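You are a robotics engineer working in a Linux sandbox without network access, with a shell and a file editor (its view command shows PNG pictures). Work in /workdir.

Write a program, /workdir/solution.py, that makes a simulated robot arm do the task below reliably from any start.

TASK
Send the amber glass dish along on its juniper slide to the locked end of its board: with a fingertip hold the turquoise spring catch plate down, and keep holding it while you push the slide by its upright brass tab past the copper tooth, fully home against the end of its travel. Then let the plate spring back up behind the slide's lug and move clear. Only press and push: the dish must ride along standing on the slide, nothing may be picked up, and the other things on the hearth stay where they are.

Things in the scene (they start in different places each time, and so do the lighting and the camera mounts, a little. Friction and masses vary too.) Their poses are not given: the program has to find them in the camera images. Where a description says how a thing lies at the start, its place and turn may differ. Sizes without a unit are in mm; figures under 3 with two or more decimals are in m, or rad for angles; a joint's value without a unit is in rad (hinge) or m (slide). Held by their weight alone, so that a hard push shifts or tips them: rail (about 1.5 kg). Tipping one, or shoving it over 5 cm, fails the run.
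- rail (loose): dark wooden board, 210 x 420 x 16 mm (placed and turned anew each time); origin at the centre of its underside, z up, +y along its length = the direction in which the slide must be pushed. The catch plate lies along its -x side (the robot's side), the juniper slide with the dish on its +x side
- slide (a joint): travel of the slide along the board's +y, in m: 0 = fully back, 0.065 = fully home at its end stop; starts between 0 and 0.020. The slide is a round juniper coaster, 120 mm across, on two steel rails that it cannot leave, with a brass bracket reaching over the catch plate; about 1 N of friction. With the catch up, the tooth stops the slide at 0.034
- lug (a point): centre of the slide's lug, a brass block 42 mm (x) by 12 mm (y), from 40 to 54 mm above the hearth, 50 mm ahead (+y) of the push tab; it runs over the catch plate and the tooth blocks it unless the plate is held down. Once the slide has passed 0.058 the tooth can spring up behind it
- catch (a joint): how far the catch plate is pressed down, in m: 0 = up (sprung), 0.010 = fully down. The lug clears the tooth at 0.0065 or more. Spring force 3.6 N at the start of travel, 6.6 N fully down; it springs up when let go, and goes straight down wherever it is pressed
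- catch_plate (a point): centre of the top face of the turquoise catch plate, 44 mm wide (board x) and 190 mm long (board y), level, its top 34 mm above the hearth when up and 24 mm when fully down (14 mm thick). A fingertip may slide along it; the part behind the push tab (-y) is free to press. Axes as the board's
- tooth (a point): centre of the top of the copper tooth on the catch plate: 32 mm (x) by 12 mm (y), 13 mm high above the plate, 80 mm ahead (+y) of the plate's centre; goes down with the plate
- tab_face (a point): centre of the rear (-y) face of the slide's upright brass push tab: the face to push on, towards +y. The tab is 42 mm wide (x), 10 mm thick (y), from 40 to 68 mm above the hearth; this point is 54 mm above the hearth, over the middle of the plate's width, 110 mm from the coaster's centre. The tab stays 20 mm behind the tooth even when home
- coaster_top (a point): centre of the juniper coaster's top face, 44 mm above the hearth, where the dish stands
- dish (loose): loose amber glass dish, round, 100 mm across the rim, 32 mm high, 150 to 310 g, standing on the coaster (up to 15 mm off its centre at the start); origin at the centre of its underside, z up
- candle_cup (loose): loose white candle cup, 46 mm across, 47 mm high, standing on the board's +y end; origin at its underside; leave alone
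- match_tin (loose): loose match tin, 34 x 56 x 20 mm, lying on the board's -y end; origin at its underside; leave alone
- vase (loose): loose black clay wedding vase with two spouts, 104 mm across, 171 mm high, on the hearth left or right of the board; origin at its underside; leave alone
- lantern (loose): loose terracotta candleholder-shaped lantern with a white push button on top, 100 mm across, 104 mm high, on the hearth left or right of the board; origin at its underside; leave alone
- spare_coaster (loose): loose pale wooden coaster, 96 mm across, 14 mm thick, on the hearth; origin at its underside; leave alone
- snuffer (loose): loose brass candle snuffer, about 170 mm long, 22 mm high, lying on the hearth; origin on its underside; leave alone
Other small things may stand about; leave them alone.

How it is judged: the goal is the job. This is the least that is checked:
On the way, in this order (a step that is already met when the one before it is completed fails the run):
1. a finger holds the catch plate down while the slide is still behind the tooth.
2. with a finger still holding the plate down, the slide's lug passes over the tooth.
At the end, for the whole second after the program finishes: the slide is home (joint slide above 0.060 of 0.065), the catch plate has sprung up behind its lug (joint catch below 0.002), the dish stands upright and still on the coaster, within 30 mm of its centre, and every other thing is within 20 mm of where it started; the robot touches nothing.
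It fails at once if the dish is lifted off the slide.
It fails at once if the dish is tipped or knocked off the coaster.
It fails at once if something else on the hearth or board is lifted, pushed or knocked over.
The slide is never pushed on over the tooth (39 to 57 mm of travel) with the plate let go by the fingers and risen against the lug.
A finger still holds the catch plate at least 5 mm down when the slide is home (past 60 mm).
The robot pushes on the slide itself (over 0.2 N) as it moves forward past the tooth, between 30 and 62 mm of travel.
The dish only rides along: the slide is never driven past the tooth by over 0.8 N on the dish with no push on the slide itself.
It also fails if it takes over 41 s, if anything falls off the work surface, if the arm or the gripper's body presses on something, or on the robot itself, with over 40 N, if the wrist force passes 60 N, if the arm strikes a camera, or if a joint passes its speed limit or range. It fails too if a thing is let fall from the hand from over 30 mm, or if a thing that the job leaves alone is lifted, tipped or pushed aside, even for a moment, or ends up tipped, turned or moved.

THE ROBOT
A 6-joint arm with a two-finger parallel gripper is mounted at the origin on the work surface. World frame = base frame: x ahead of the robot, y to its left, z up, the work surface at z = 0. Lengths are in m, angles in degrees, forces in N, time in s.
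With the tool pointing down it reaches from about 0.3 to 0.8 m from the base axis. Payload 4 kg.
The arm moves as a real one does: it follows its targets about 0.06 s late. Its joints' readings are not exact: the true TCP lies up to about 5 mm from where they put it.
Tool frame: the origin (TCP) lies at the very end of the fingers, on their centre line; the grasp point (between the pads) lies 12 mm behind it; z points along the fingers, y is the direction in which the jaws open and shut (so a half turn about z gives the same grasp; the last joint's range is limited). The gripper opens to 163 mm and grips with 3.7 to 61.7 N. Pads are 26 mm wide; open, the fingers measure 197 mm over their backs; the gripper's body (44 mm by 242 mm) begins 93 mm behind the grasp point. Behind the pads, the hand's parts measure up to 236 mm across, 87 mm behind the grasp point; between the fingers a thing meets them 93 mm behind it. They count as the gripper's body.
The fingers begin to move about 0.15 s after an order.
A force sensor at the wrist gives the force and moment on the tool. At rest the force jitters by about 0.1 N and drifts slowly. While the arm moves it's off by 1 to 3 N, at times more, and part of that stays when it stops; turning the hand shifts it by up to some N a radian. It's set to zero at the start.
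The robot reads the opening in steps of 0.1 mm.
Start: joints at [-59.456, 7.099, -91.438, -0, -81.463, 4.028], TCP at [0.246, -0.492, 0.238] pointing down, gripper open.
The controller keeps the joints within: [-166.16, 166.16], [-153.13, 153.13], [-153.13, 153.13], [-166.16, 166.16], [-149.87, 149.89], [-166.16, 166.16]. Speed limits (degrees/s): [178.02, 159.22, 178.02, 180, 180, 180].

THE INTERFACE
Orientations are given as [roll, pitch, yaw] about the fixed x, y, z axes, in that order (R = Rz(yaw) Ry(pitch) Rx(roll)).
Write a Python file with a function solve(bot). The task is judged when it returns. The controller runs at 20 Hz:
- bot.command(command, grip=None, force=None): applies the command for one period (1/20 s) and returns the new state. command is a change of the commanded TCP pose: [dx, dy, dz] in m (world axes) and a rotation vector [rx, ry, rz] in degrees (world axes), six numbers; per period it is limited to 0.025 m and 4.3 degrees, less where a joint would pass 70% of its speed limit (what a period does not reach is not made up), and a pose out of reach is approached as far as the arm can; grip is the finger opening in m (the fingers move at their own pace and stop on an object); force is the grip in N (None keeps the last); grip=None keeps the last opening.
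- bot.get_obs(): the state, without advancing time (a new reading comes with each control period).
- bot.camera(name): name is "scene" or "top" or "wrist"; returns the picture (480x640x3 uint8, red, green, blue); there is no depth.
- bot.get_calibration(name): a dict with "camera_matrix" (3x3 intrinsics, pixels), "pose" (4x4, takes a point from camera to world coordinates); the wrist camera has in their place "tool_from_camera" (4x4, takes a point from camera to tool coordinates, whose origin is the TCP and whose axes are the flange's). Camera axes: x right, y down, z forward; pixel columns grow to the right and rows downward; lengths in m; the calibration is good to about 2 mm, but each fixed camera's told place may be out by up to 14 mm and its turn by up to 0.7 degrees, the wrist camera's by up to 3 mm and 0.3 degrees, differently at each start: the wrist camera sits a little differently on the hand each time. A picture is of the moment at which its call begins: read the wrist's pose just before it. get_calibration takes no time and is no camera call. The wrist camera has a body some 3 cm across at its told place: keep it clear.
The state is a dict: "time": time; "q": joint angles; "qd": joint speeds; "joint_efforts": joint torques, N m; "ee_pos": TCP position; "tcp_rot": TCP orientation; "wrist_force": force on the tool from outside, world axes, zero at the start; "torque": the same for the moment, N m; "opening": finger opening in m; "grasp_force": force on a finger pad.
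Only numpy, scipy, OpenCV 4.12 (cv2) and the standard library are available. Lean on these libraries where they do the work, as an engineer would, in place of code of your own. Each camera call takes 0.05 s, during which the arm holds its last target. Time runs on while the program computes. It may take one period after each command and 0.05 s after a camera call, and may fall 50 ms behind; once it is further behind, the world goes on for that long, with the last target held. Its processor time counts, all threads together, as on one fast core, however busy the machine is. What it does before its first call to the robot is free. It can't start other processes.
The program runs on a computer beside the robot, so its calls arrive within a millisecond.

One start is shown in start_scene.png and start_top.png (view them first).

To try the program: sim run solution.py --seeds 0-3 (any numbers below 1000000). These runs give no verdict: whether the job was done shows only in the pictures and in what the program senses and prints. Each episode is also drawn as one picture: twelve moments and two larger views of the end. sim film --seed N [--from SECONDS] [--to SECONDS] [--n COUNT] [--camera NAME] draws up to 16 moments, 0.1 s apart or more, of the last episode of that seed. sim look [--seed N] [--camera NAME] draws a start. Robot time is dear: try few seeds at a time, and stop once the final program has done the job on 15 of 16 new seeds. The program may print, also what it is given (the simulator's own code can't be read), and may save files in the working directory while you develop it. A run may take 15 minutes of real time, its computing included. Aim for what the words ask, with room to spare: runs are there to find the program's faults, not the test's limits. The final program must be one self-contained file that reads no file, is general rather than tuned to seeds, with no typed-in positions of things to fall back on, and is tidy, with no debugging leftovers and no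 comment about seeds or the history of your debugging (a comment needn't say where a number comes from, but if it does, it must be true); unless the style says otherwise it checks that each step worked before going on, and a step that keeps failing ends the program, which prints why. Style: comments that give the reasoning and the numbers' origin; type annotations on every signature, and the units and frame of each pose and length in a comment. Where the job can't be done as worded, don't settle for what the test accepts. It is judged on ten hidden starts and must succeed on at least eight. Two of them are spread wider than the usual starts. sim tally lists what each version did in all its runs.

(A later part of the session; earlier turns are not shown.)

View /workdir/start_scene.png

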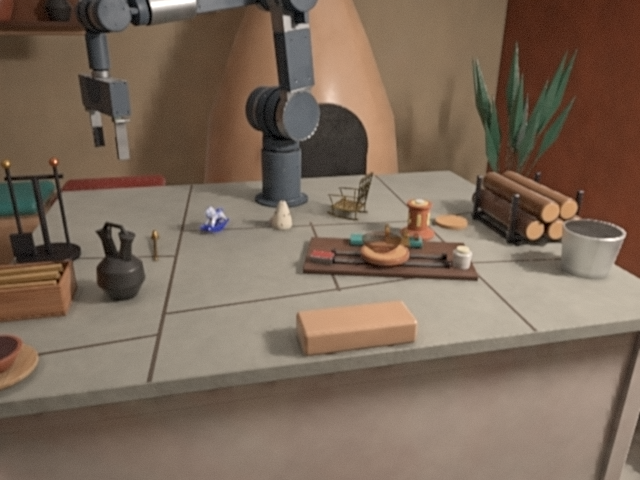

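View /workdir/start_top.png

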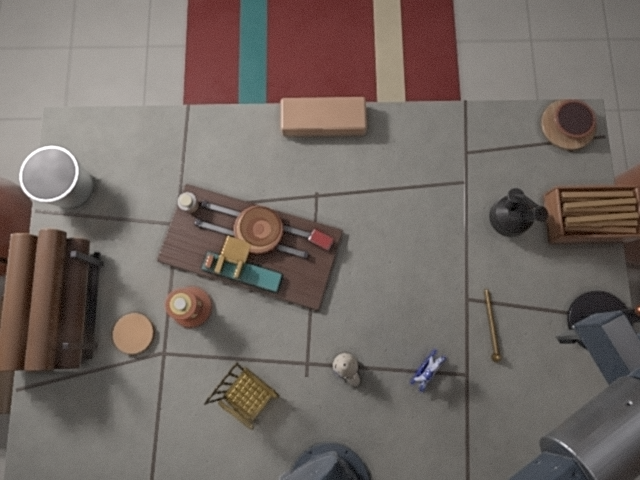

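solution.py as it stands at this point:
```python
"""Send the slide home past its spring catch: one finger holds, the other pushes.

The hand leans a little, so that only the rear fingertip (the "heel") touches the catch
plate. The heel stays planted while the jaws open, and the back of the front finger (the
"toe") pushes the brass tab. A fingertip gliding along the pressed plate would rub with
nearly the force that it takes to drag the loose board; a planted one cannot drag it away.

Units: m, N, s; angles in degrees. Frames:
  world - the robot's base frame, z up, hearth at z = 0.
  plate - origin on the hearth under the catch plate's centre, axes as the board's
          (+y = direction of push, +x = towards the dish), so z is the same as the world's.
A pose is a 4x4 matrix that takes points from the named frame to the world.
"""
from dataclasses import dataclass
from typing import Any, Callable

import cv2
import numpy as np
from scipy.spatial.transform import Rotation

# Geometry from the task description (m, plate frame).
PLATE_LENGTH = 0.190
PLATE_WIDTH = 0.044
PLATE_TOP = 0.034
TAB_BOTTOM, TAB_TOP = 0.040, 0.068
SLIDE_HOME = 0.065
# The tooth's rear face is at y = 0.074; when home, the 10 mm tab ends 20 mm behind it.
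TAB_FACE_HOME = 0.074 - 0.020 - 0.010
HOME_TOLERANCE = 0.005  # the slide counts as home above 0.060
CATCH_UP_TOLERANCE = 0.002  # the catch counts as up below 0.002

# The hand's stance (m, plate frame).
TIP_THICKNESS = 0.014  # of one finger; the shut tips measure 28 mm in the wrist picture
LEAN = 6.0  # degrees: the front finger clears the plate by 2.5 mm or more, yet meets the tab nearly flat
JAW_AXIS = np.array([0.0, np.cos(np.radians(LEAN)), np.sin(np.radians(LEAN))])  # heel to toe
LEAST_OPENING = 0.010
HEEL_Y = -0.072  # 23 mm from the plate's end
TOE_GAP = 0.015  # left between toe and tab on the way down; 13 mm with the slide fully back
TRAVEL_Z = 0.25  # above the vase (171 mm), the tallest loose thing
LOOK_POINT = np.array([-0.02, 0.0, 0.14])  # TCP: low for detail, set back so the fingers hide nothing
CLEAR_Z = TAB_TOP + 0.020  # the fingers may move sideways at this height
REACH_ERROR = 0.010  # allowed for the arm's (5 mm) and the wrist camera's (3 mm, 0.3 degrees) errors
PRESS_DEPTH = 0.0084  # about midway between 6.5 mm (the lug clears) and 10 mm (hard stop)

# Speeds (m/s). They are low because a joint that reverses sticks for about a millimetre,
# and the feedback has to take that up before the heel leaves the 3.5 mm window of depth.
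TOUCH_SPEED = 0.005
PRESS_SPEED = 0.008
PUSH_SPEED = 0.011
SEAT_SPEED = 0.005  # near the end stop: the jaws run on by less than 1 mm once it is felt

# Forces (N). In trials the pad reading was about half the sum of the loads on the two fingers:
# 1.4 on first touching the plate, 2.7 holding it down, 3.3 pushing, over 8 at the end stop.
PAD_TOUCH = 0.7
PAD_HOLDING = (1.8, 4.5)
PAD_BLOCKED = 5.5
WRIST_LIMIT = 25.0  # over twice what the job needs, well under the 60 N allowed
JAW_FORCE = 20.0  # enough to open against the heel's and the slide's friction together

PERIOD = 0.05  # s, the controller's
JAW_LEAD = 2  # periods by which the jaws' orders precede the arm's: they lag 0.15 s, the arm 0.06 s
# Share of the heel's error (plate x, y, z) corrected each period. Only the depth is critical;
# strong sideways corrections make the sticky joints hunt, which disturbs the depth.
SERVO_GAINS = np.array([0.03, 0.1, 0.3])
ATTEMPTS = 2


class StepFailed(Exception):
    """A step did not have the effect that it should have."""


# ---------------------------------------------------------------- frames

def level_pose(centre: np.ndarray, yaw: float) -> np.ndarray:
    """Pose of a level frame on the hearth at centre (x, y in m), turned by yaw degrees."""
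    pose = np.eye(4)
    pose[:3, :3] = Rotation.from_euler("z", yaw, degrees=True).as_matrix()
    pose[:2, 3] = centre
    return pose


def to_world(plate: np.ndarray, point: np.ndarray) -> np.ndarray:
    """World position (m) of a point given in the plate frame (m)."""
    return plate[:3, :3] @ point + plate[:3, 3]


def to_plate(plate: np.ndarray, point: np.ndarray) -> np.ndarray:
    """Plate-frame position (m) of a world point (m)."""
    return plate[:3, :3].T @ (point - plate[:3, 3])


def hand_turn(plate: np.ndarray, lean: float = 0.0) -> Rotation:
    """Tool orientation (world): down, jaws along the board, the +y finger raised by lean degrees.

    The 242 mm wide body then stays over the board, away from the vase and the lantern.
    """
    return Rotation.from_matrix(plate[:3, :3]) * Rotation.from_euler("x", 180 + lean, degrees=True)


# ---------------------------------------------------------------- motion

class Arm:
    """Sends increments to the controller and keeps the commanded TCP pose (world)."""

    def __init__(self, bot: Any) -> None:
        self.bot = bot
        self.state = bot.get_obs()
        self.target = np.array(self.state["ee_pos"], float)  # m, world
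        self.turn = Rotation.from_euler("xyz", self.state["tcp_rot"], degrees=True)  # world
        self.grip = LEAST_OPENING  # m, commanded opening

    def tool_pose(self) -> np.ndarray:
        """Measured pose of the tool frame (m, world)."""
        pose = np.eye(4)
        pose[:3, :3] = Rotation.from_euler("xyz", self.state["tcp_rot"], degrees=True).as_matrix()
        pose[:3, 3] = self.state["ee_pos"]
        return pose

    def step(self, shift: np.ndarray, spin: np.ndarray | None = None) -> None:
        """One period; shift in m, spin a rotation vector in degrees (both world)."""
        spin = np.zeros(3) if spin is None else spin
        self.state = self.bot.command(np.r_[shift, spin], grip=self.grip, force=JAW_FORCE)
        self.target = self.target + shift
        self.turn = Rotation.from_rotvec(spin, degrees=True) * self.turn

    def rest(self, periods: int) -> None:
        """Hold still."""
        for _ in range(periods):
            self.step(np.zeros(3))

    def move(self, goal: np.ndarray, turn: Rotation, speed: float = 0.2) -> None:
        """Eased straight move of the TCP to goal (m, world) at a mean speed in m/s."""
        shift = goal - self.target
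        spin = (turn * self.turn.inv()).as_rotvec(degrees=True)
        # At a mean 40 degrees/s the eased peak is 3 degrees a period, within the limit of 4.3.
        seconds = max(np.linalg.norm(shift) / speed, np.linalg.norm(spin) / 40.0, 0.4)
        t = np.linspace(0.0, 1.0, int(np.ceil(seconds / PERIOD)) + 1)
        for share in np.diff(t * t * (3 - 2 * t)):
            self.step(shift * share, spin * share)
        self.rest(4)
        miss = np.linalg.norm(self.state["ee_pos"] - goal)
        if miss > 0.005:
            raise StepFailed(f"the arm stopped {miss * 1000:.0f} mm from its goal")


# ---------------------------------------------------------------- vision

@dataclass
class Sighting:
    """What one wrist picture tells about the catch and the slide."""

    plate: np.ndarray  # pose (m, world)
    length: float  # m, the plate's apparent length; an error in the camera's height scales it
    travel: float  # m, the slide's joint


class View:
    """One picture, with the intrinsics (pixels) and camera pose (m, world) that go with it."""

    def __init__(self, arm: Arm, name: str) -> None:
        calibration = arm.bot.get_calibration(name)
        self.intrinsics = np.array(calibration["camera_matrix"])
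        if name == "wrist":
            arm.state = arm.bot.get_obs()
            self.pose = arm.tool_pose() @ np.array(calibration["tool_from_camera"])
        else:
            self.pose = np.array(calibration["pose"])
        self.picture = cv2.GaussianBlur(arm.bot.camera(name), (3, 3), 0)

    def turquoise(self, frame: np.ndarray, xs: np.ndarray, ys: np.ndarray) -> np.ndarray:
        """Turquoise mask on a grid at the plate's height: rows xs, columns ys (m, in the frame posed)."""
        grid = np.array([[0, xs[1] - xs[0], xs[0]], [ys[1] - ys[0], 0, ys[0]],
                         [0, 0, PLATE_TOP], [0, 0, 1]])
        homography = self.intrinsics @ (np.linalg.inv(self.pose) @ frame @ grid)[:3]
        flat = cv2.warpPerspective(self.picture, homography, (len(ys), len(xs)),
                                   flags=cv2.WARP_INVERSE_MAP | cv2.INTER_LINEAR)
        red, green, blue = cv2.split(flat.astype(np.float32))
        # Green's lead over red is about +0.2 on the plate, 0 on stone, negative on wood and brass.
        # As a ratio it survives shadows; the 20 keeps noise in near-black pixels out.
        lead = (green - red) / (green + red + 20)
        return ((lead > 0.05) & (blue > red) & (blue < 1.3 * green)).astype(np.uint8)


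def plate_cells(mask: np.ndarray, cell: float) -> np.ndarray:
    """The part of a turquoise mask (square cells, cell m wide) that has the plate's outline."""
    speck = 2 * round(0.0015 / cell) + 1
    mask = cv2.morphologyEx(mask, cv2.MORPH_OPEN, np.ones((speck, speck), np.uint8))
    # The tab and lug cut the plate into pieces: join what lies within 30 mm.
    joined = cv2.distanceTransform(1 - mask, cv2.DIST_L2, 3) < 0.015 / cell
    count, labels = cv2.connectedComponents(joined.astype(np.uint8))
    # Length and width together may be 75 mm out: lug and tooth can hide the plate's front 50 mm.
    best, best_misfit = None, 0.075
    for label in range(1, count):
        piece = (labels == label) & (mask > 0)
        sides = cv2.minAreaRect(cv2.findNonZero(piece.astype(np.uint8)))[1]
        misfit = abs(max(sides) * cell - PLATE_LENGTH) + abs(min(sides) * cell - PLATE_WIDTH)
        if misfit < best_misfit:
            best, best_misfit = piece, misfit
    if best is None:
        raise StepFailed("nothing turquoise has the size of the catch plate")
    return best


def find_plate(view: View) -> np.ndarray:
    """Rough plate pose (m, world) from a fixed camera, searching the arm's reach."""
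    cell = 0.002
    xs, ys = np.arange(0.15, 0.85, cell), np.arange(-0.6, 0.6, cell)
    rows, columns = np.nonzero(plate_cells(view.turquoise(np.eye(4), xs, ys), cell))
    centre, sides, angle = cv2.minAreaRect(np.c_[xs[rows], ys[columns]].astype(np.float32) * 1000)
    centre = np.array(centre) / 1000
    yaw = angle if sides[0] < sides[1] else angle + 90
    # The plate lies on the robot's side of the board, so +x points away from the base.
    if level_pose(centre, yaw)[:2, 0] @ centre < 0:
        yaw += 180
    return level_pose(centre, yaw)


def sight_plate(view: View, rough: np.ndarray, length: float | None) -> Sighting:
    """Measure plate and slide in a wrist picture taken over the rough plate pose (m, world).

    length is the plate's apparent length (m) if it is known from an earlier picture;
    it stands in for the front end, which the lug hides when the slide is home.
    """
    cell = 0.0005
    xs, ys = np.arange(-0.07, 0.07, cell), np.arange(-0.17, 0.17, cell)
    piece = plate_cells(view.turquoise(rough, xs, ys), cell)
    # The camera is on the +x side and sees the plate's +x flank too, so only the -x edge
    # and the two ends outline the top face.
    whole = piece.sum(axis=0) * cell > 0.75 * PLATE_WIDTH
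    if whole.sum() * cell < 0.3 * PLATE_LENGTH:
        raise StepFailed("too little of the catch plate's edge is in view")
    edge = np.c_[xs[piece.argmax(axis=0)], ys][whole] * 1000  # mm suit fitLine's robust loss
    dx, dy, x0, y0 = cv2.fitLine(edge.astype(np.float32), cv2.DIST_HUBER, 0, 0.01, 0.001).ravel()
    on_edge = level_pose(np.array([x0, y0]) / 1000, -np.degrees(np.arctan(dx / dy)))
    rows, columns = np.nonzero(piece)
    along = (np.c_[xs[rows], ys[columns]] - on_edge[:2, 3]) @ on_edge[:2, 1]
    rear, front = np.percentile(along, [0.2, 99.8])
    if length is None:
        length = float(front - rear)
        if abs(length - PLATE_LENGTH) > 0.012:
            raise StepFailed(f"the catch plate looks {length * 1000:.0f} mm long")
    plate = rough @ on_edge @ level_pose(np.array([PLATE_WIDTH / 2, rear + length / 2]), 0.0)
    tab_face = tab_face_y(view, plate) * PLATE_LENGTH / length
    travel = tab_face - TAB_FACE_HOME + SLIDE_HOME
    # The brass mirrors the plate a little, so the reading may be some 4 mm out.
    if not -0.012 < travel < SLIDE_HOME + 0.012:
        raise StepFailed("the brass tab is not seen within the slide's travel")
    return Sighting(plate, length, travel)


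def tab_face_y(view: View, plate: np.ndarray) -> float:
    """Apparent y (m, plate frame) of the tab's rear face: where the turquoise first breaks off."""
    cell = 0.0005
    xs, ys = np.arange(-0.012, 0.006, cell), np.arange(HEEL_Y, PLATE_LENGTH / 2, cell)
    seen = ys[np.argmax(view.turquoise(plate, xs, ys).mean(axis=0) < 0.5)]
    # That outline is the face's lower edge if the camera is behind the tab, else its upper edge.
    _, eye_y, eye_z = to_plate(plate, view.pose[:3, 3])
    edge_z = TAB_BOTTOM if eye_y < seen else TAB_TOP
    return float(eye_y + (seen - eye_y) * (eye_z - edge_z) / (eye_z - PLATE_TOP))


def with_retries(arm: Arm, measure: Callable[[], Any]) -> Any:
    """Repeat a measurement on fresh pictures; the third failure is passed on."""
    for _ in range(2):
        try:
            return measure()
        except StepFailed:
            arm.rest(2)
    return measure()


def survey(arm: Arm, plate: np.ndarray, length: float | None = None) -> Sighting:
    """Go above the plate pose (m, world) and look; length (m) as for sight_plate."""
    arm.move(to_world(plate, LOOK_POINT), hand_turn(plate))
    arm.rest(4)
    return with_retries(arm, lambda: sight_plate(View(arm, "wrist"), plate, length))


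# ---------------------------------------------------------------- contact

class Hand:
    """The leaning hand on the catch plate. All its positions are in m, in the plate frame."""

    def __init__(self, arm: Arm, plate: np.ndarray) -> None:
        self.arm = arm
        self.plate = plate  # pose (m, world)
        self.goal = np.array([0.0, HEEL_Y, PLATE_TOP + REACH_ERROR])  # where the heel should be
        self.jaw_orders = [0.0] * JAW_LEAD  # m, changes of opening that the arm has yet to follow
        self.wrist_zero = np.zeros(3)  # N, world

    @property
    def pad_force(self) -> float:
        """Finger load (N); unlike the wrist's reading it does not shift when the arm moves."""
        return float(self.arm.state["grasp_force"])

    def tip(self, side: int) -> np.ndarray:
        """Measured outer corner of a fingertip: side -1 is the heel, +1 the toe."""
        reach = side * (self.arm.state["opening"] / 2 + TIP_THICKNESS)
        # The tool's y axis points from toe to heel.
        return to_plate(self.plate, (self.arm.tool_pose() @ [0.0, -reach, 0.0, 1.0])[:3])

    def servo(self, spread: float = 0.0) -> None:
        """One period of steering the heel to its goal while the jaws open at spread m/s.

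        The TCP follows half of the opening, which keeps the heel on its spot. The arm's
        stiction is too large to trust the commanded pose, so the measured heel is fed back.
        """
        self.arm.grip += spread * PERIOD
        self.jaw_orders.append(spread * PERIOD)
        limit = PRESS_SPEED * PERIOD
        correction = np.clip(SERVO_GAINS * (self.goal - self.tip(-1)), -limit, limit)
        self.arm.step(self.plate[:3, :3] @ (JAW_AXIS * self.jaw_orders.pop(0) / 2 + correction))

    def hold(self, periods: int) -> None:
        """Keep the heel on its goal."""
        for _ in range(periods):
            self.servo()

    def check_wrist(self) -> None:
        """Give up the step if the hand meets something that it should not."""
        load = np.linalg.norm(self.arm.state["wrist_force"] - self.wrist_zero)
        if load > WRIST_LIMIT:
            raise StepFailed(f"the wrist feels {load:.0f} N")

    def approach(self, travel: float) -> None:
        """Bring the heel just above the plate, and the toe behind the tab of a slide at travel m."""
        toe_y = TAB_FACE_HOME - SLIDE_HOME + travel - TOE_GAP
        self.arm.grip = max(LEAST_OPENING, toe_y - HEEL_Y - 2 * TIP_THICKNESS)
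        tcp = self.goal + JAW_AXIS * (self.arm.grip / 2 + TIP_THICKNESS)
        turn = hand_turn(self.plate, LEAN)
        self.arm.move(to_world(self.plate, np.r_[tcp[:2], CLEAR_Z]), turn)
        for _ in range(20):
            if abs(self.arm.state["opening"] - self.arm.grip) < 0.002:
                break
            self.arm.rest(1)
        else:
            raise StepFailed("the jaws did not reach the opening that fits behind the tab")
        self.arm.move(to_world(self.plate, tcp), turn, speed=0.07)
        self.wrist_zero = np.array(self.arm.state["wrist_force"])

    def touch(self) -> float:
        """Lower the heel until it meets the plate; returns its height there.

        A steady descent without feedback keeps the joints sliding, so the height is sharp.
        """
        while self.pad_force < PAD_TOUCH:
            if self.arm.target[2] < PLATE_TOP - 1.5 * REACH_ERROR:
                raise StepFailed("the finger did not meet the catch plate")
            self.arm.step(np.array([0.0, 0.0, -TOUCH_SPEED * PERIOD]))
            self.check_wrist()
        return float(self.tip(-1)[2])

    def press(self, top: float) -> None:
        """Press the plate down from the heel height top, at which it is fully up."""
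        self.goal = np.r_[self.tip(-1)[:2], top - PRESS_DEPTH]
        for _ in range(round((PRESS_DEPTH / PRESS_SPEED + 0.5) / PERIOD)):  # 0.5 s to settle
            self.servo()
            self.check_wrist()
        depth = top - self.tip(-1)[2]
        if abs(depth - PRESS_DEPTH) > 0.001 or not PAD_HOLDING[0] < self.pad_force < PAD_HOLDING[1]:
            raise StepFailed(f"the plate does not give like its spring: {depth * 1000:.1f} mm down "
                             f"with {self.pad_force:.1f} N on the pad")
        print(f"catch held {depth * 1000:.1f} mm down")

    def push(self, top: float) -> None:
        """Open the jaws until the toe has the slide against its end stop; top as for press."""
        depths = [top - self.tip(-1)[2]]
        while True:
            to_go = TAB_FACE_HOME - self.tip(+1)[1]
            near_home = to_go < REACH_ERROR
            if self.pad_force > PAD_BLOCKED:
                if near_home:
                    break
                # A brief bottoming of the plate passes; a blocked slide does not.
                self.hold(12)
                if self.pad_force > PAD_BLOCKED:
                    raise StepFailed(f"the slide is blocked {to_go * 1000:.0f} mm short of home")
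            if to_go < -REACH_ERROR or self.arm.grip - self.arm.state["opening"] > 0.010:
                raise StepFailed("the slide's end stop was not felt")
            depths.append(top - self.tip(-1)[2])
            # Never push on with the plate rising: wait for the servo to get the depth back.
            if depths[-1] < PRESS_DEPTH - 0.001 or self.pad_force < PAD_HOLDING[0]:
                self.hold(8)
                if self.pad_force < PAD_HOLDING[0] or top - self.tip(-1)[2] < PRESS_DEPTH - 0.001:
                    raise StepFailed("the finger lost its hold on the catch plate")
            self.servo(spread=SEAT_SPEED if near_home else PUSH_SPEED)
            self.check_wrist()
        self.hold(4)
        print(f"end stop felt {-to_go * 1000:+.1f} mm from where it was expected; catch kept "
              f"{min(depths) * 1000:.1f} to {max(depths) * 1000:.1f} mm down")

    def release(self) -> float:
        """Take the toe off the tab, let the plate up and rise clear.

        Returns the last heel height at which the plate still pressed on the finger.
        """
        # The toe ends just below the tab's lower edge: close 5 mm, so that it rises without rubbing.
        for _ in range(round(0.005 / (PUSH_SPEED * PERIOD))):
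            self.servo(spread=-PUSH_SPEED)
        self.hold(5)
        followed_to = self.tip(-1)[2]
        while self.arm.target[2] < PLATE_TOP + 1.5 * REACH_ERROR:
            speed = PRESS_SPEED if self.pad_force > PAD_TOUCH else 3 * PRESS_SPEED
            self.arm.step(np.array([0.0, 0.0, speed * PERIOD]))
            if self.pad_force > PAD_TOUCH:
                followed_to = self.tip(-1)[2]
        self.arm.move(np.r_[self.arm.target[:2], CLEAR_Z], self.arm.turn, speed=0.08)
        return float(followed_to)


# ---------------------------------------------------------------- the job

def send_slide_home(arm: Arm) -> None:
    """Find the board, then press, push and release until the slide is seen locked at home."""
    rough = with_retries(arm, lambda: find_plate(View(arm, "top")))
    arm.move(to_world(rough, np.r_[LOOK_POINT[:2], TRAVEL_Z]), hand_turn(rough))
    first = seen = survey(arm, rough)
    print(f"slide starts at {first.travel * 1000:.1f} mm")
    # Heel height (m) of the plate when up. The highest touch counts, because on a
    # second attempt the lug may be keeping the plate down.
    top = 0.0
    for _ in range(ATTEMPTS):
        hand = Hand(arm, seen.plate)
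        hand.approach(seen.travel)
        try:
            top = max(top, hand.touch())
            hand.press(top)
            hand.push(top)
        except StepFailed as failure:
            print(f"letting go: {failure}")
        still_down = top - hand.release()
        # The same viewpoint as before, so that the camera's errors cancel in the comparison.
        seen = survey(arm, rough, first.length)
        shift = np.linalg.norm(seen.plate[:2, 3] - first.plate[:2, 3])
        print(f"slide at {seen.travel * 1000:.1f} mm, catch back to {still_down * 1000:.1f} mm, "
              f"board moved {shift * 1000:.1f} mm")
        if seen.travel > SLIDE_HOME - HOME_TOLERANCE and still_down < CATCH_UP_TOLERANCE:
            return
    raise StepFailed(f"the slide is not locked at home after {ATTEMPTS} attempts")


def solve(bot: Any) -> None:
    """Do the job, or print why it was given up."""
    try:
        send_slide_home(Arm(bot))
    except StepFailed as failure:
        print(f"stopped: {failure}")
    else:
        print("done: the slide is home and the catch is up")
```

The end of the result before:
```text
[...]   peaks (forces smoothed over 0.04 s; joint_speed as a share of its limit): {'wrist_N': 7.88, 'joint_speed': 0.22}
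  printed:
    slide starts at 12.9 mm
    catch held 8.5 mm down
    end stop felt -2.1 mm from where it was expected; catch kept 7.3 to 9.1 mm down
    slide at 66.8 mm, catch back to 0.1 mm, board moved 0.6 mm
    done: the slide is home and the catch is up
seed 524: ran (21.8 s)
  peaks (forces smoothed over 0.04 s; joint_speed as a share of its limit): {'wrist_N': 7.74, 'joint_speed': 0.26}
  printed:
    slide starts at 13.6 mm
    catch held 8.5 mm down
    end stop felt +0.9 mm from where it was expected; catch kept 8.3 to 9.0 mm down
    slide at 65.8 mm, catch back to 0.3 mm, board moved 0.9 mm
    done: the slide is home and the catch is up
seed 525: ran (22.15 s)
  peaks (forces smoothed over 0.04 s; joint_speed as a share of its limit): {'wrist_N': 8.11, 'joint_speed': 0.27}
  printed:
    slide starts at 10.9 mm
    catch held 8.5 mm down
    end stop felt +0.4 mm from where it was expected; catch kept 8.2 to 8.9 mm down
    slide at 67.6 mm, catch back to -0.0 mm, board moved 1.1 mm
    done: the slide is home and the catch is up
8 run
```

```bash
cd /workdir; sim run solution.py --seeds 9000-9007 | grep -v drawn; python3 - <<'E'
import cv2,glob,numpy as np
for name,seeds in(('z.png',range(518,526)),('z2.png',range(9000,9008))):
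    im=[cv2.resize(cv2.imread(glob.glob(f'pics/film_*_{s}.png')[0])[675:],(960,360),interpolation=cv2.INTER_AREA) for s in seeds]
    cv2.imwrite(name,np.vstack([np.hstack(im[i:i+2]) for i in range(0,8,2)]))
E
sim tally
```

View /workdir/z.png

View /workdir/z2.png

```text
seed 9000: ran (22.25 s)
  peaks (forces smoothed over 0.04 s; joint_speed as a share of its limit): {'wrist_N': 8.27, 'joint_speed': 0.27}
  printed:
    slide starts at 8.3 mm
    catch held 8.5 mm down
    end stop felt +0.5 mm from where it was expected; catch kept 7.5 to 9.2 mm down
    slide at 65.6 mm, catch back to 0.4 mm, board moved 0.9 mm
    done: the slide is home and the catch is up
seed 9001: ran (22.9 s)
  peaks (forces smoothed over 0.04 s; joint_speed as a share of its limit): {'wrist_N': 7.69, 'joint_speed': 0.24}
  printed:
    slide starts at 5.9 mm
    catch held 8.5 mm down
    end stop felt -2.4 mm from where it was expected; catch kept 7.3 to 9.2 mm down
    slide at 70.1 mm, catch back to 0.3 mm, board moved 0.9 mm
    done: the slide is home and the catch is up
seed 9002: ran (23.35 s)
  peaks (forces smoothed over 0.04 s; joint_speed as a share of its limit): {'wrist_N': 8.14, 'joint_speed': 0.25}
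  printed:
    slide starts at 8.2 mm
    catch held 8.5 mm down
    end stop felt +0.5 mm from where it was expected; catch kept 7.4 to 9.2 mm down
    slide at 68.0 mm, catch back to 0.1 mm, board moved 0.9 mm
    done: the slide is home and the catch is up
seed 9003: ran (23.25 s)
  peaks (forces smoothed over 0.04 s; joint_speed as a share of its limit): {'wrist_N': 8.32, 'joint_speed': 0.23}
  printed:
    slide starts at 5.4 mm
    catch held 8.5 mm down
    end stop felt +0.9 mm from where it was expected; catch kept 7.3 to 9.0 mm down
    slide at 69.2 mm, catch back to 0.3 mm, board moved 0.5 mm
    done: the slide is home and the catch is up
seed 9004: ran (23.1 s)
  peaks (forces smoothed over 0.04 s; joint_speed as a share of its limit): {'wrist_N': 7.71, 'joint_speed': 0.37}
  printed:
    slide starts at 0.4 mm
    catch held 8.5 mm down
    end stop felt -1.0 mm from where it was expected; catch kept 7.4 to 9.5 mm down
    slide at 67.3 mm, catch back to 0.5 mm, board moved 0.2 mm
    done: the slide is home and the catch is up
seed 9005: ran (23.25 s)
  peaks (forces smoothed over 0.04 s; joint_speed as a share of its limit): {'wrist_N': 8.49, 'joint_speed': 0.24}
  printed:
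    slide starts at 9.9 mm
    catch held 8.5 mm down
    end stop felt +0.5 mm from where it was expected; catch kept 7.4 to 9.2 mm down
    slide at 69.4 mm, catch back to 0.3 mm, board moved 0.8 mm
    done: the slide is home and the catch is up
seed 9006: ran (21.9 s)
  peaks (forces smoothed over 0.04 s; joint_speed as a share of its limit): {'wrist_N': 7.39, 'joint_speed': 0.25}
  printed:
    slide starts at 5.8 mm
    catch held 8.5 mm down
    end stop felt -2.7 mm from where it was expected; catch kept 7.3 to 9.1 mm down
    slide at 69.7 mm, catch back to 0.5 mm, board moved 0.6 mm
    done: the slide is home and the catch is up
seed 9007: ran (37.75 s)
  peaks (forces smoothed over 0.04 s; joint_speed as a share of its limit): {'wrist_N': 10.48, 'joint_speed': 0.23}
  printed:
    slide starts at 4.4 mm
    catch held 8.5 mm down
    end stop felt +3.6 mm from where it was expected; catch kept 7.4 to 8.8 mm down
    slide at 54.3 mm, catch back to -0.1 mm, board moved 0.6 mm
    catch held 8.5 mm down
    end stop felt +3.5 mm from where it was expected; catch kept 8.4 to 8.9 mm down
    slide at 53.8 mm, catch back to 0.4 mm, board moved 1.1 mm
    stopped: the slide is not locked at home after 2 attempts
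8 run
version 1, ex.py: 1 runs, on seeds 1; peak wrist force 1 N, highest fall 0 mm, largest shift of a thing to be left alone 0 mm
version 2, ex.py: 1 runs, on seeds 2; peak wrist force 21 N, highest fall 0 mm, largest shift of a thing to be left alone 64 mm
version 3, ex.py: 1 runs, on seeds 2; peak wrist force 9 N, highest fall 0 mm, largest shift of a thing to be left alone 0 mm
version 4, solution.py: 4 runs, on seeds 0-3; peak wrist force 9 N, highest fall 0 mm, largest shift of a thing to be left alone 1 mm
version 5, ex.py: 1 runs, on seeds 3; peak wrist force 8 N, highest fall 0 mm, largest shift of a thing to be left alone 1 mm
version 6, solution.py: 4 runs, on seeds 10-13; peak wrist force 9 N, highest fall 0 mm, largest shift of a thing to be left alone 2 mm
version 7, solution.py as it stands: 16 runs, on seeds 518-525,9000-9007; peak wrist force 10 N, highest fall 0 mm, largest shift of a thing to be left alone 1 mm
```

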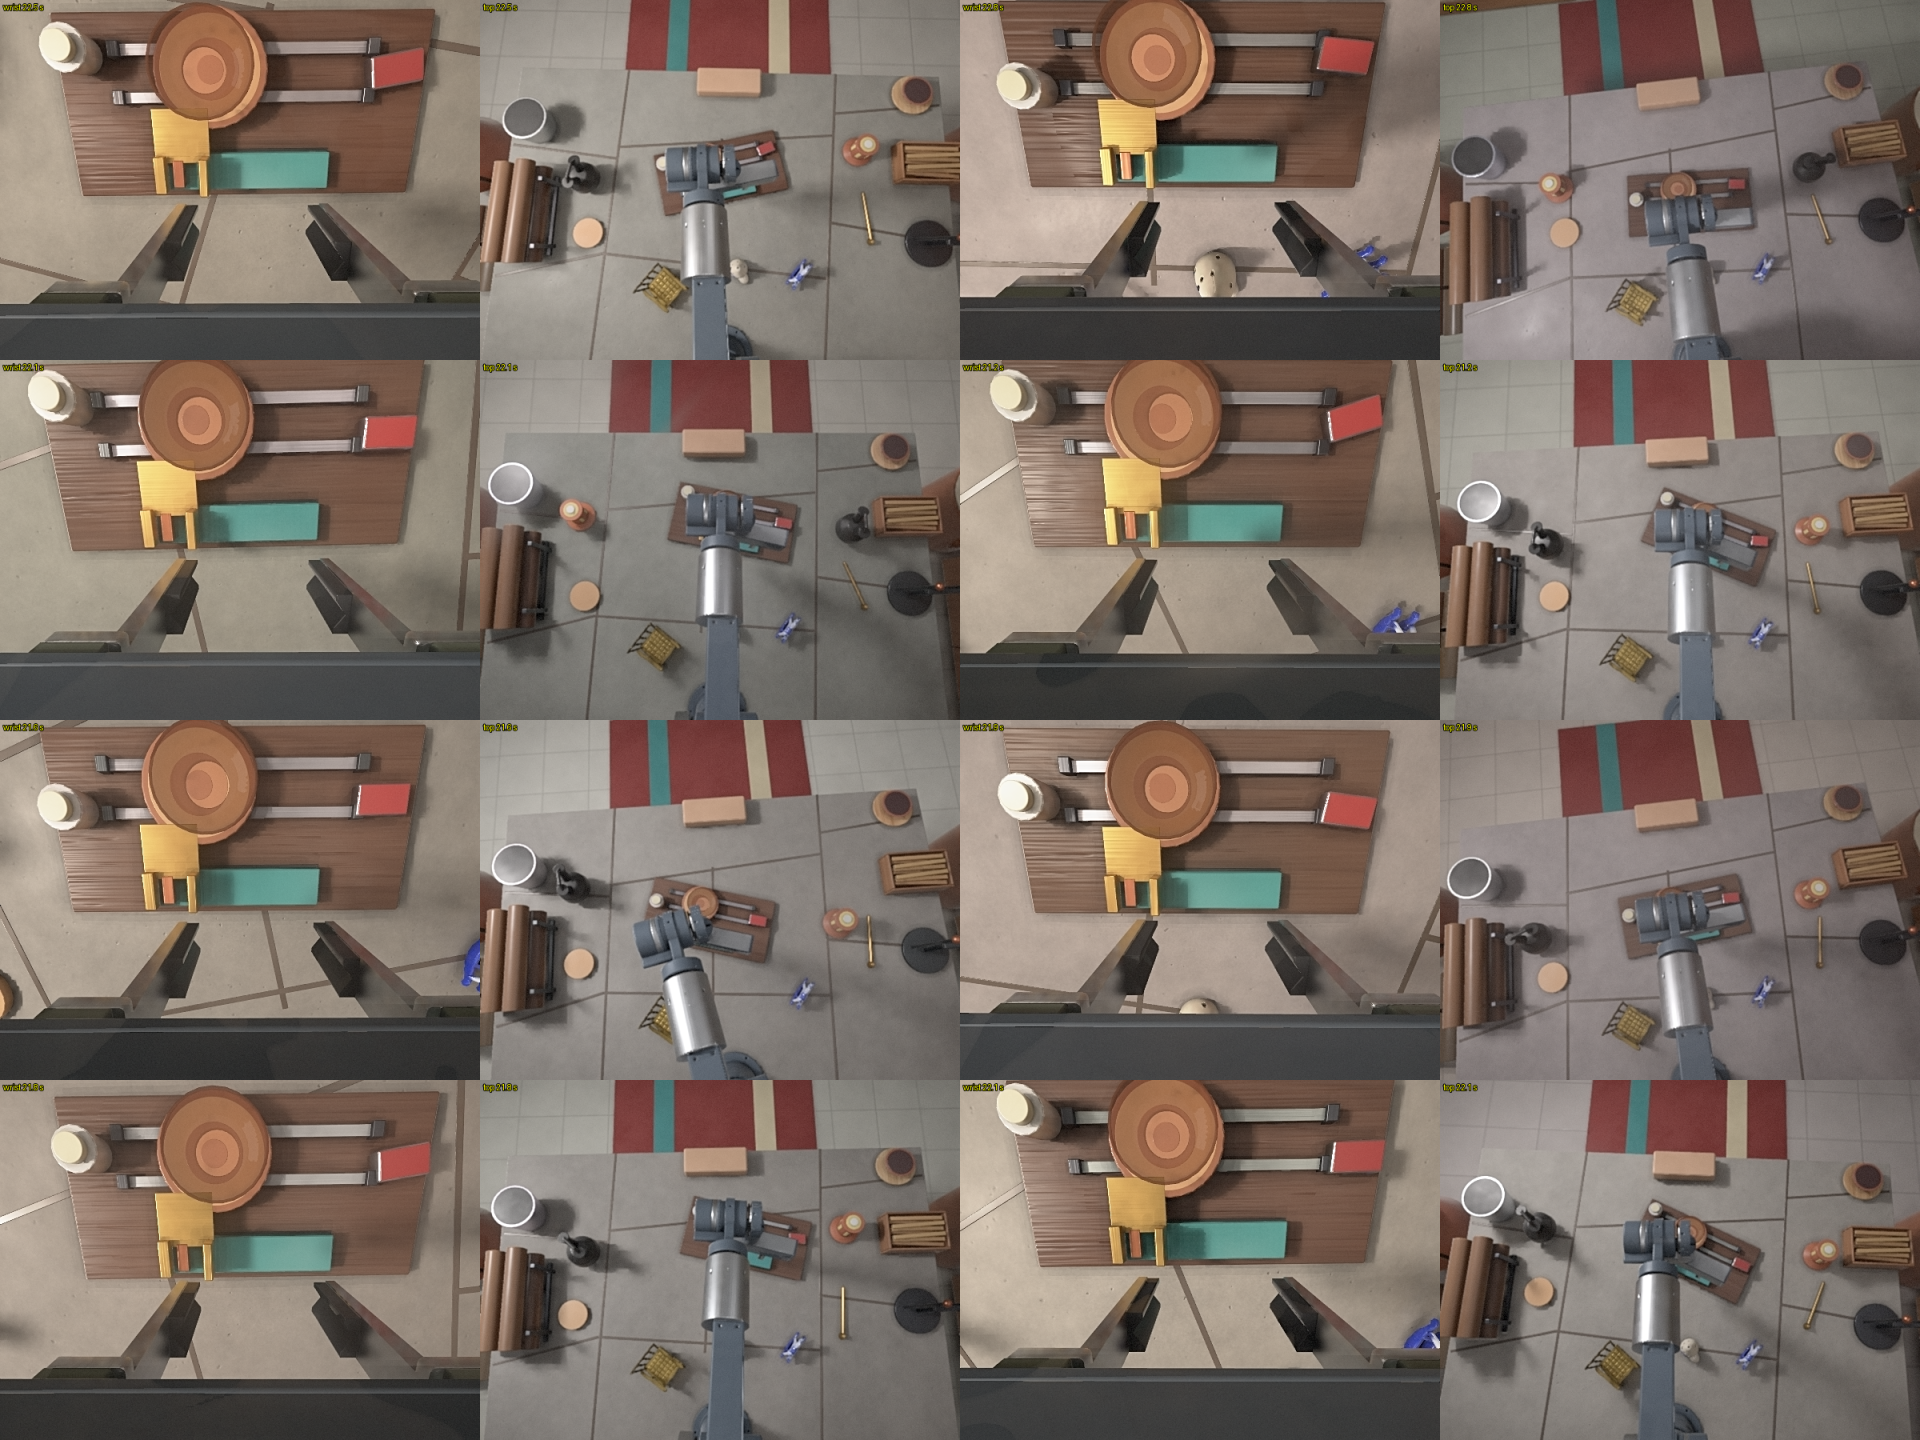

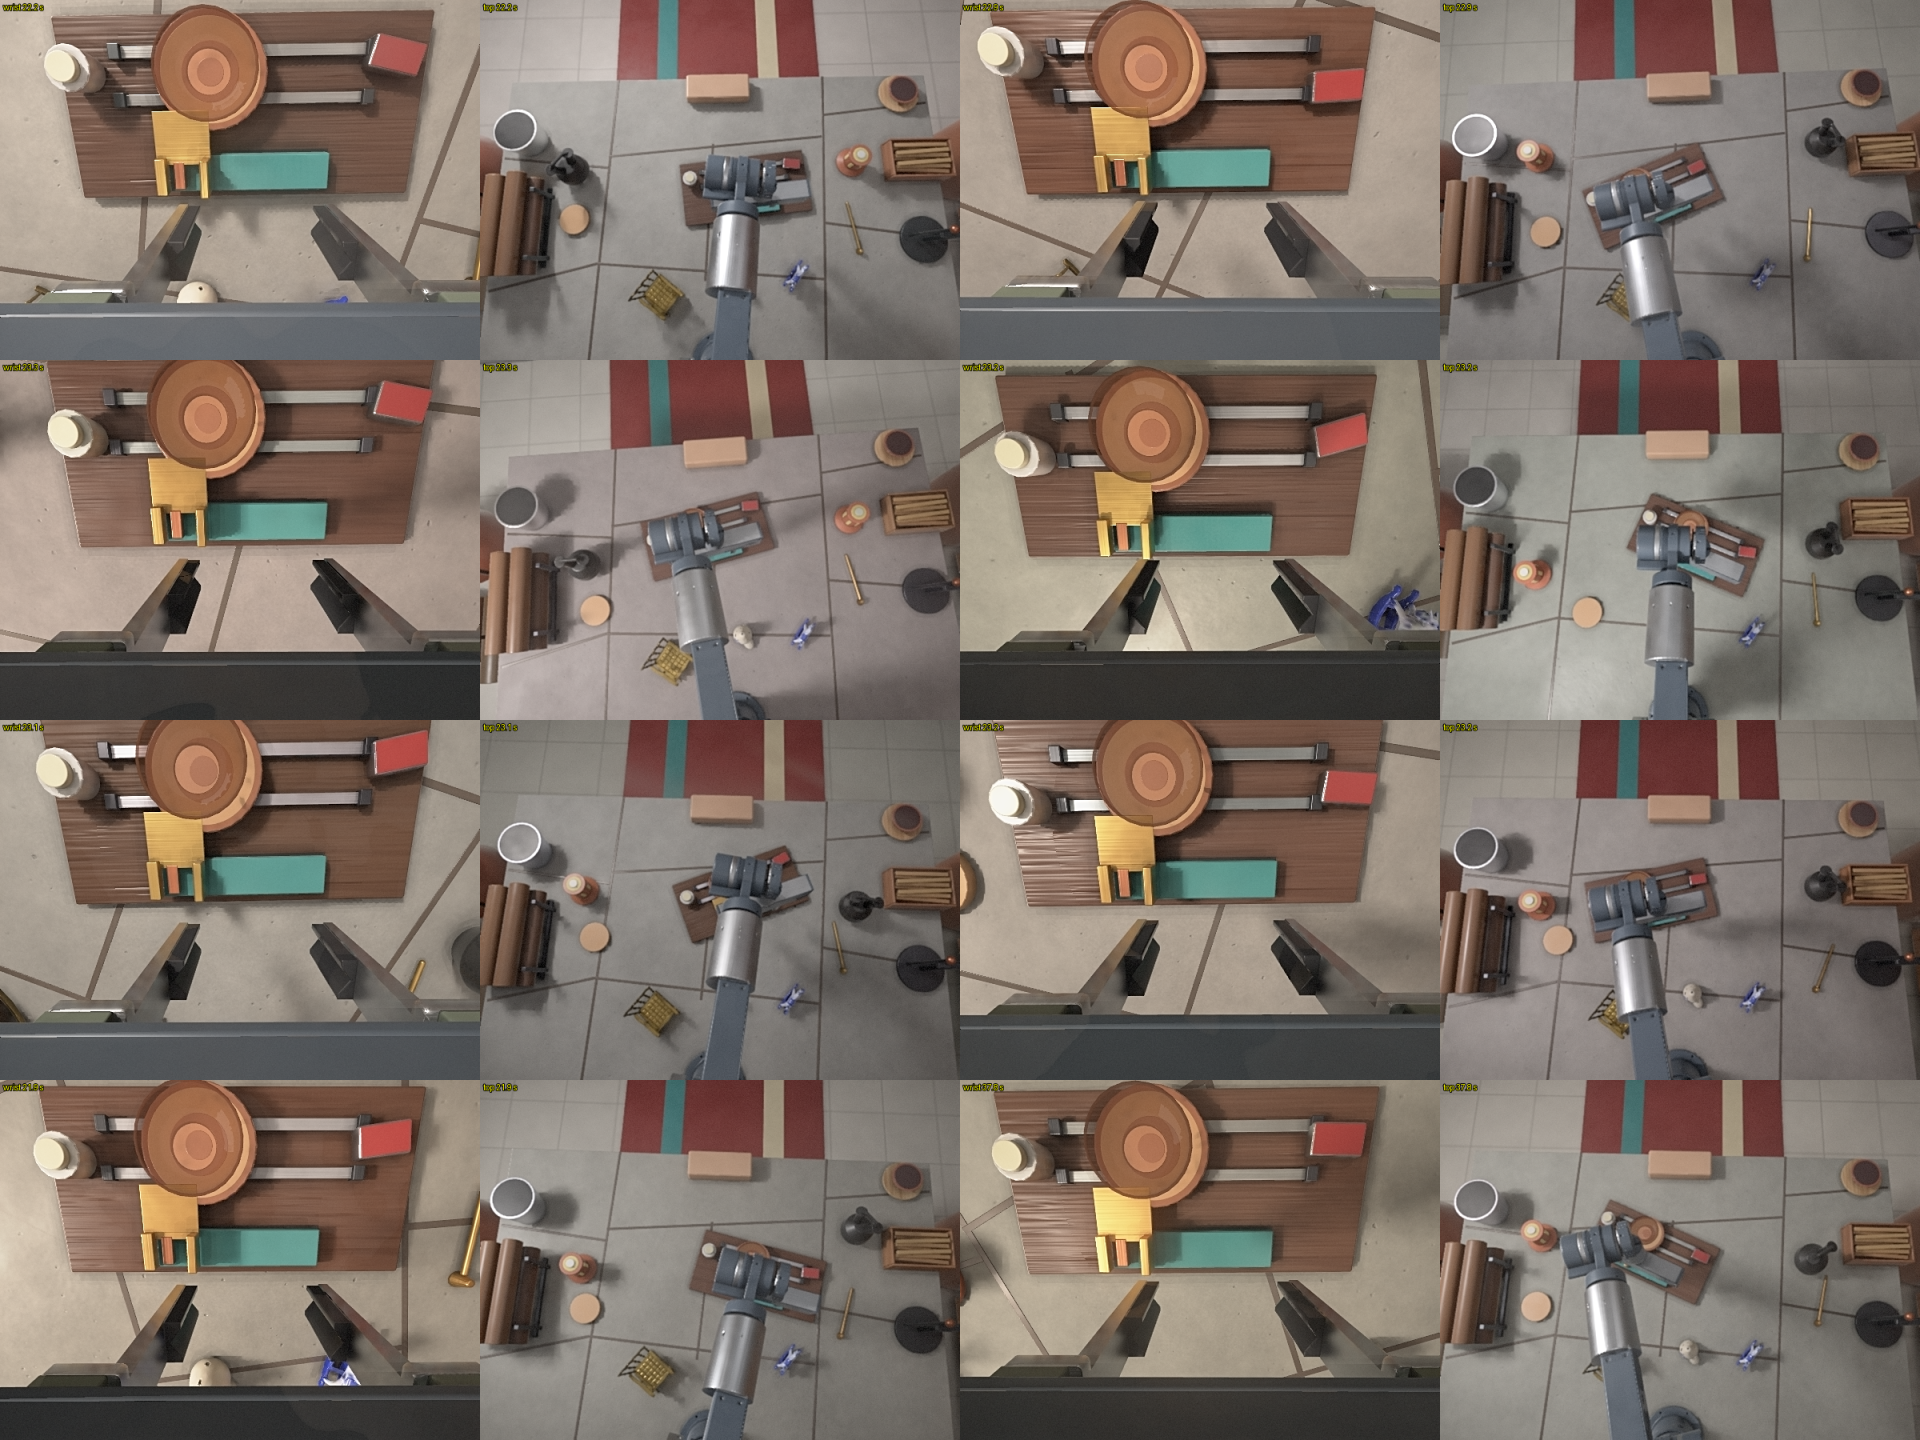

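```bash
cd /workdir; python3 - <<'E'
s=open('solution.py').read()
def rep(a,b):
    global s
    assert s.count(a)==1,a
    s=s.replace(a,b)
rep('''HOME_TOLERANCE = 0.005  # the slide counts as home above 0.060
''','''# With the catch up the slide is either below 0.034 or above 0.058; this tells the two apart.
PAST_TOOTH = (0.034 + 0.058) / 2
''')
rep('''    # The brass mirrors the plate a little, so the reading may be some 4 mm out.
    if not -0.012 < travel < SLIDE_HOME + 0.012:
''','''    # Brass and plate reflect each other's colour, which can put this reading about 10 mm out.
    if not -0.020 < travel < SLIDE_HOME + 0.020:
''')
rep('''        hand.approach(seen.travel)
''','''        hand.approach(seen.travel)
        seated = False
''')
rep('''            hand.push(top)
''','''            hand.push(top)
            seated = True
''')
rep('''        if seen.travel > SLIDE_HOME - HOME_TOLERANCE and still_down < CATCH_UP_TOLERANCE:
''','''        # Touch tells that the slide is home; the camera only that it is still past the tooth.
        if seated and still_down < CATCH_UP_TOLERANCE and seen.travel > PAST_TOOTH:
''')
rep('f"slide at {seen','f"slide seen at {seen')
rep("until the slide is seen locked at home","until the slide is locked at home")
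open('solution.py','w').write(s)
E
sim run solution.py --seeds 9007 | grep -v drawn; sim run solution.py --seeds 70000-70007 | grep -v -e drawn -e printed -e "catch held"
```

```text
seed 9007: ran (24.15 s)
  peaks (forces smoothed over 0.04 s; joint_speed as a share of its limit): {'wrist_N': 8.8, 'joint_speed': 0.23}
  printed:
    slide starts at 4.4 mm
    catch held 8.5 mm down
    end stop felt +3.6 mm from where it was expected; catch kept 7.4 to 8.8 mm down
    slide seen at 54.3 mm, catch back to -0.1 mm, board moved 0.6 mm
    done: the slide is home and the catch is up
1 run
seed 70000: ran (20.8 s)
  peaks (forces smoothed over 0.04 s; joint_speed as a share of its limit): {'wrist_N': 7.46, 'joint_speed': 0.37}
    slide starts at 17.0 mm
    end stop felt -4.1 mm from where it was expected; catch kept 7.4 to 9.2 mm down
    slide seen at 65.9 mm, catch back to 0.4 mm, board moved 0.6 mm
    done: the slide is home and the catch is up
seed 70001: ran (22.15 s)
  peaks (forces smoothed over 0.04 s; joint_speed as a share of its limit): {'wrist_N': 7.55, 'joint_speed': 0.25}
    slide starts at 18.5 mm
    end stop felt +1.6 mm from where it was expected; catch kept 7.3 to 9.1 mm down
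    slide seen at 67.7 mm, catch back to 0.2 mm, board moved 0.5 mm
    done: the slide is home and the catch is up
seed 70002: ran (22.8 s)
  peaks (forces smoothed over 0.04 s; joint_speed as a share of its limit): {'wrist_N': 9.09, 'joint_speed': 0.24}
    slide starts at 3.5 mm
    end stop felt -1.2 mm from where it was expected; catch kept 7.8 to 8.9 mm down
    slide seen at 70.0 mm, catch back to 0.4 mm, board moved 0.5 mm
    done: the slide is home and the catch is up
seed 70003: ran (21.45 s)
  peaks (forces smoothed over 0.04 s; joint_speed as a share of its limit): {'wrist_N': 7.92, 'joint_speed': 0.37}
    slide starts at 14.4 mm
    end stop felt -2.6 mm from where it was expected; catch kept 7.4 to 9.2 mm down
    slide seen at 67.6 mm, catch back to -0.0 mm, board moved 0.5 mm
    done: the slide is home and the catch is up
seed 70004: ran (22.2 s)
  peaks (forces smoothed over 0.04 s; joint_speed as a share of its limit): {'wrist_N': 9.05, 'joint_speed': 0.24}
    slide starts at 15.5 mm
    end stop felt +0.4 mm from where it was expected; catch kept 7.6 to 8.9 mm down
    slide seen at 60.1 mm, catch back to 0.2 mm, board moved 0.8 mm
    done: the slide is home and the catch is up
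seed 70005: ran (22.15 s)
  peaks (forces smoothed over 0.04 s; joint_speed as a share of its limit): {'wrist_N': 7.27, 'joint_speed': 0.26}
    slide starts at 15.6 mm
    end stop felt -0.2 mm from where it was expected; catch kept 7.4 to 9.3 mm down
    slide seen at 67.0 mm, catch back to 0.4 mm, board moved 0.6 mm
    done: the slide is home and the catch is up
seed 70006: ran (21.55 s)
  peaks (forces smoothed over 0.04 s; joint_speed as a share of its limit): {'wrist_N': 7.32, 'joint_speed': 0.26}
    slide starts at 17.8 mm
    end stop felt +0.6 mm from where it was expected; catch kept 7.9 to 9.0 mm down
    slide seen at 66.6 mm, catch back to 0.4 mm, board moved 1.5 mm
    done: the slide is home and the catch is up
seed 70007: ran (21.95 s)
  peaks (forces smoothed over 0.04 s; joint_speed as a share of its limit): {'wrist_N': 7.8, 'joint_speed': 0.31}
    slide starts at 11.5 mm
    end stop felt -2.4 mm from where it was expected; catch kept 7.3 to 9.4 mm down
    slide seen at 69.1 mm, catch back to 0.4 mm, board moved 0.4 mm
    done: the slide is home and the catch is up
8 run
```

```bash
cd /workdir; sim run solution.py --seeds 70008-70015 | grep -v -e drawn -e printed -e "catch held"; python3 - <<'E'
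import cv2,glob,numpy as np
im=[cv2.resize(cv2.imread(glob.glob(f'pics/film_*_{s}.png')[0])[675:,:600][:300],(480,240),interpolation=cv2.INTER_AREA) for s in range(70000,70016)]
cv2.imwrite('z.png',np.vstack([np.hstack(im[i:i+4]) for i in range(0,16,4)]))
E
sim tally | tail -1; rm -rf ex.py base.py hook.py pl.py r.py v.py z2.png d __pycache__
```

View /workdir/z.png

```text
seed 70008: ran (23.15 s)
  peaks (forces smoothed over 0.04 s; joint_speed as a share of its limit): {'wrist_N': 7.77, 'joint_speed': 0.22}
    slide starts at 17.1 mm
    end stop felt +2.3 mm from where it was expected; catch kept 7.2 to 9.2 mm down
    slide seen at 59.2 mm, catch back to 0.3 mm, board moved 1.0 mm
    done: the slide is home and the catch is up
seed 70009: ran (23.05 s)
  peaks (forces smoothed over 0.04 s; joint_speed as a share of its limit): {'wrist_N': 8.98, 'joint_speed': 0.23}
    slide starts at 11.3 mm
    end stop felt -0.2 mm from where it was expected; catch kept 7.9 to 9.0 mm down
    slide seen at 69.4 mm, catch back to 0.0 mm, board moved 0.9 mm
    done: the slide is home and the catch is up
seed 70010: ran (21.7 s)
  peaks (forces smoothed over 0.04 s; joint_speed as a share of its limit): {'wrist_N': 8.08, 'joint_speed': 0.25}
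    slide starts at 17.5 mm
    end stop felt +0.3 mm from where it was expected; catch kept 8.4 to 9.0 mm down
    slide seen at 68.1 mm, catch back to 0.0 mm, board moved 1.0 mm
    done: the slide is home and the catch is up
seed 70011: ran (28.7 s)
  peaks (forces smoothed over 0.04 s; joint_speed as a share of its limit): {'wrist_N': 7.77, 'joint_speed': 0.26}
    slide starts at 10.9 mm
    letting go: the finger lost its hold on the catch plate
    slide seen at 16.3 mm, catch back to -0.1 mm, board moved 0.1 mm
    letting go: the finger lost its hold on the catch plate
    slide seen at 22.0 mm, catch back to 0.3 mm, board moved 0.1 mm
    stopped: the slide is not locked at home after 2 attempts
seed 70012: ran (23.0 s)
  peaks (forces smoothed over 0.04 s; joint_speed as a share of its limit): {'wrist_N': 8.27, 'joint_speed': 0.27}
    slide starts at 6.7 mm
    end stop felt +1.8 mm from where it was expected; catch kept 8.3 to 9.0 mm down
    slide seen at 64.6 mm, catch back to 0.2 mm, board moved 1.1 mm
    done: the slide is home and the catch is up
seed 70013: ran (22.9 s)
  peaks (forces smoothed over 0.04 s; joint_speed as a share of its limit): {'wrist_N': 7.35, 'joint_speed': 0.26}
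    slide starts at 5.8 mm
    end stop felt -1.3 mm from where it was expected; catch kept 7.3 to 9.2 mm down
    slide seen at 70.0 mm, catch back to 0.3 mm, board moved 0.7 mm
    done: the slide is home and the catch is up
seed 70014: ran (23.0 s)
  peaks (forces smoothed over 0.04 s; joint_speed as a share of its limit): {'wrist_N': 8.43, 'joint_speed': 0.24}
    slide starts at 4.8 mm
    end stop felt +0.4 mm from where it was expected; catch kept 8.1 to 8.7 mm down
    slide seen at 68.4 mm, catch back to 0.5 mm, board moved 1.0 mm
    done: the slide is home and the catch is up
seed 70015: ran (22.5 s)
  peaks (forces smoothed over 0.04 s; joint_speed as a share of its limit): {'wrist_N': 8.6, 'joint_speed': 0.25}
    slide starts at 6.7 mm
    end stop felt -1.4 mm from where it was expected; catch kept 7.9 to 8.9 mm down
    slide seen at 69.4 mm, catch back to 0.3 mm, board moved 1.1 mm
    done: the slide is home and the catch is up
8 run
version 8, solution.py as it stands: 17 runs, on seeds 9007,70000-70015; peak wrist force 9 N, highest fall 0 mm, largest shift of a thing to be left alone 1 mm
```

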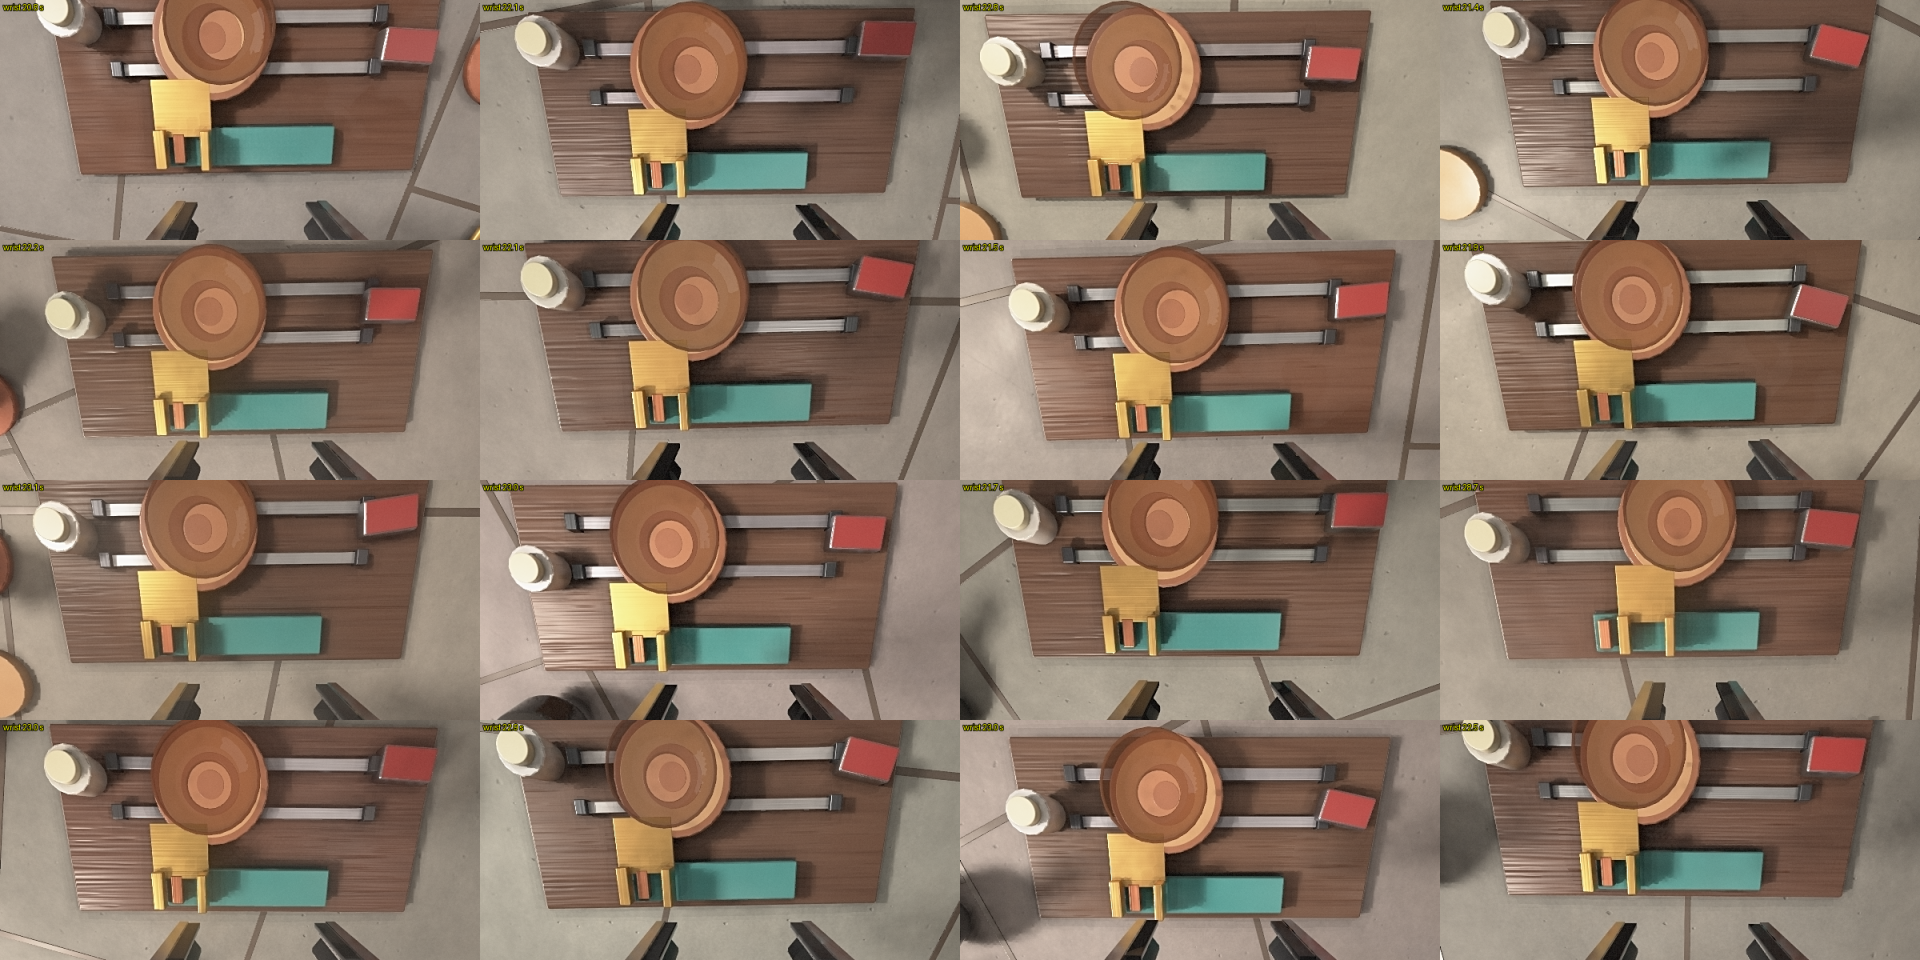

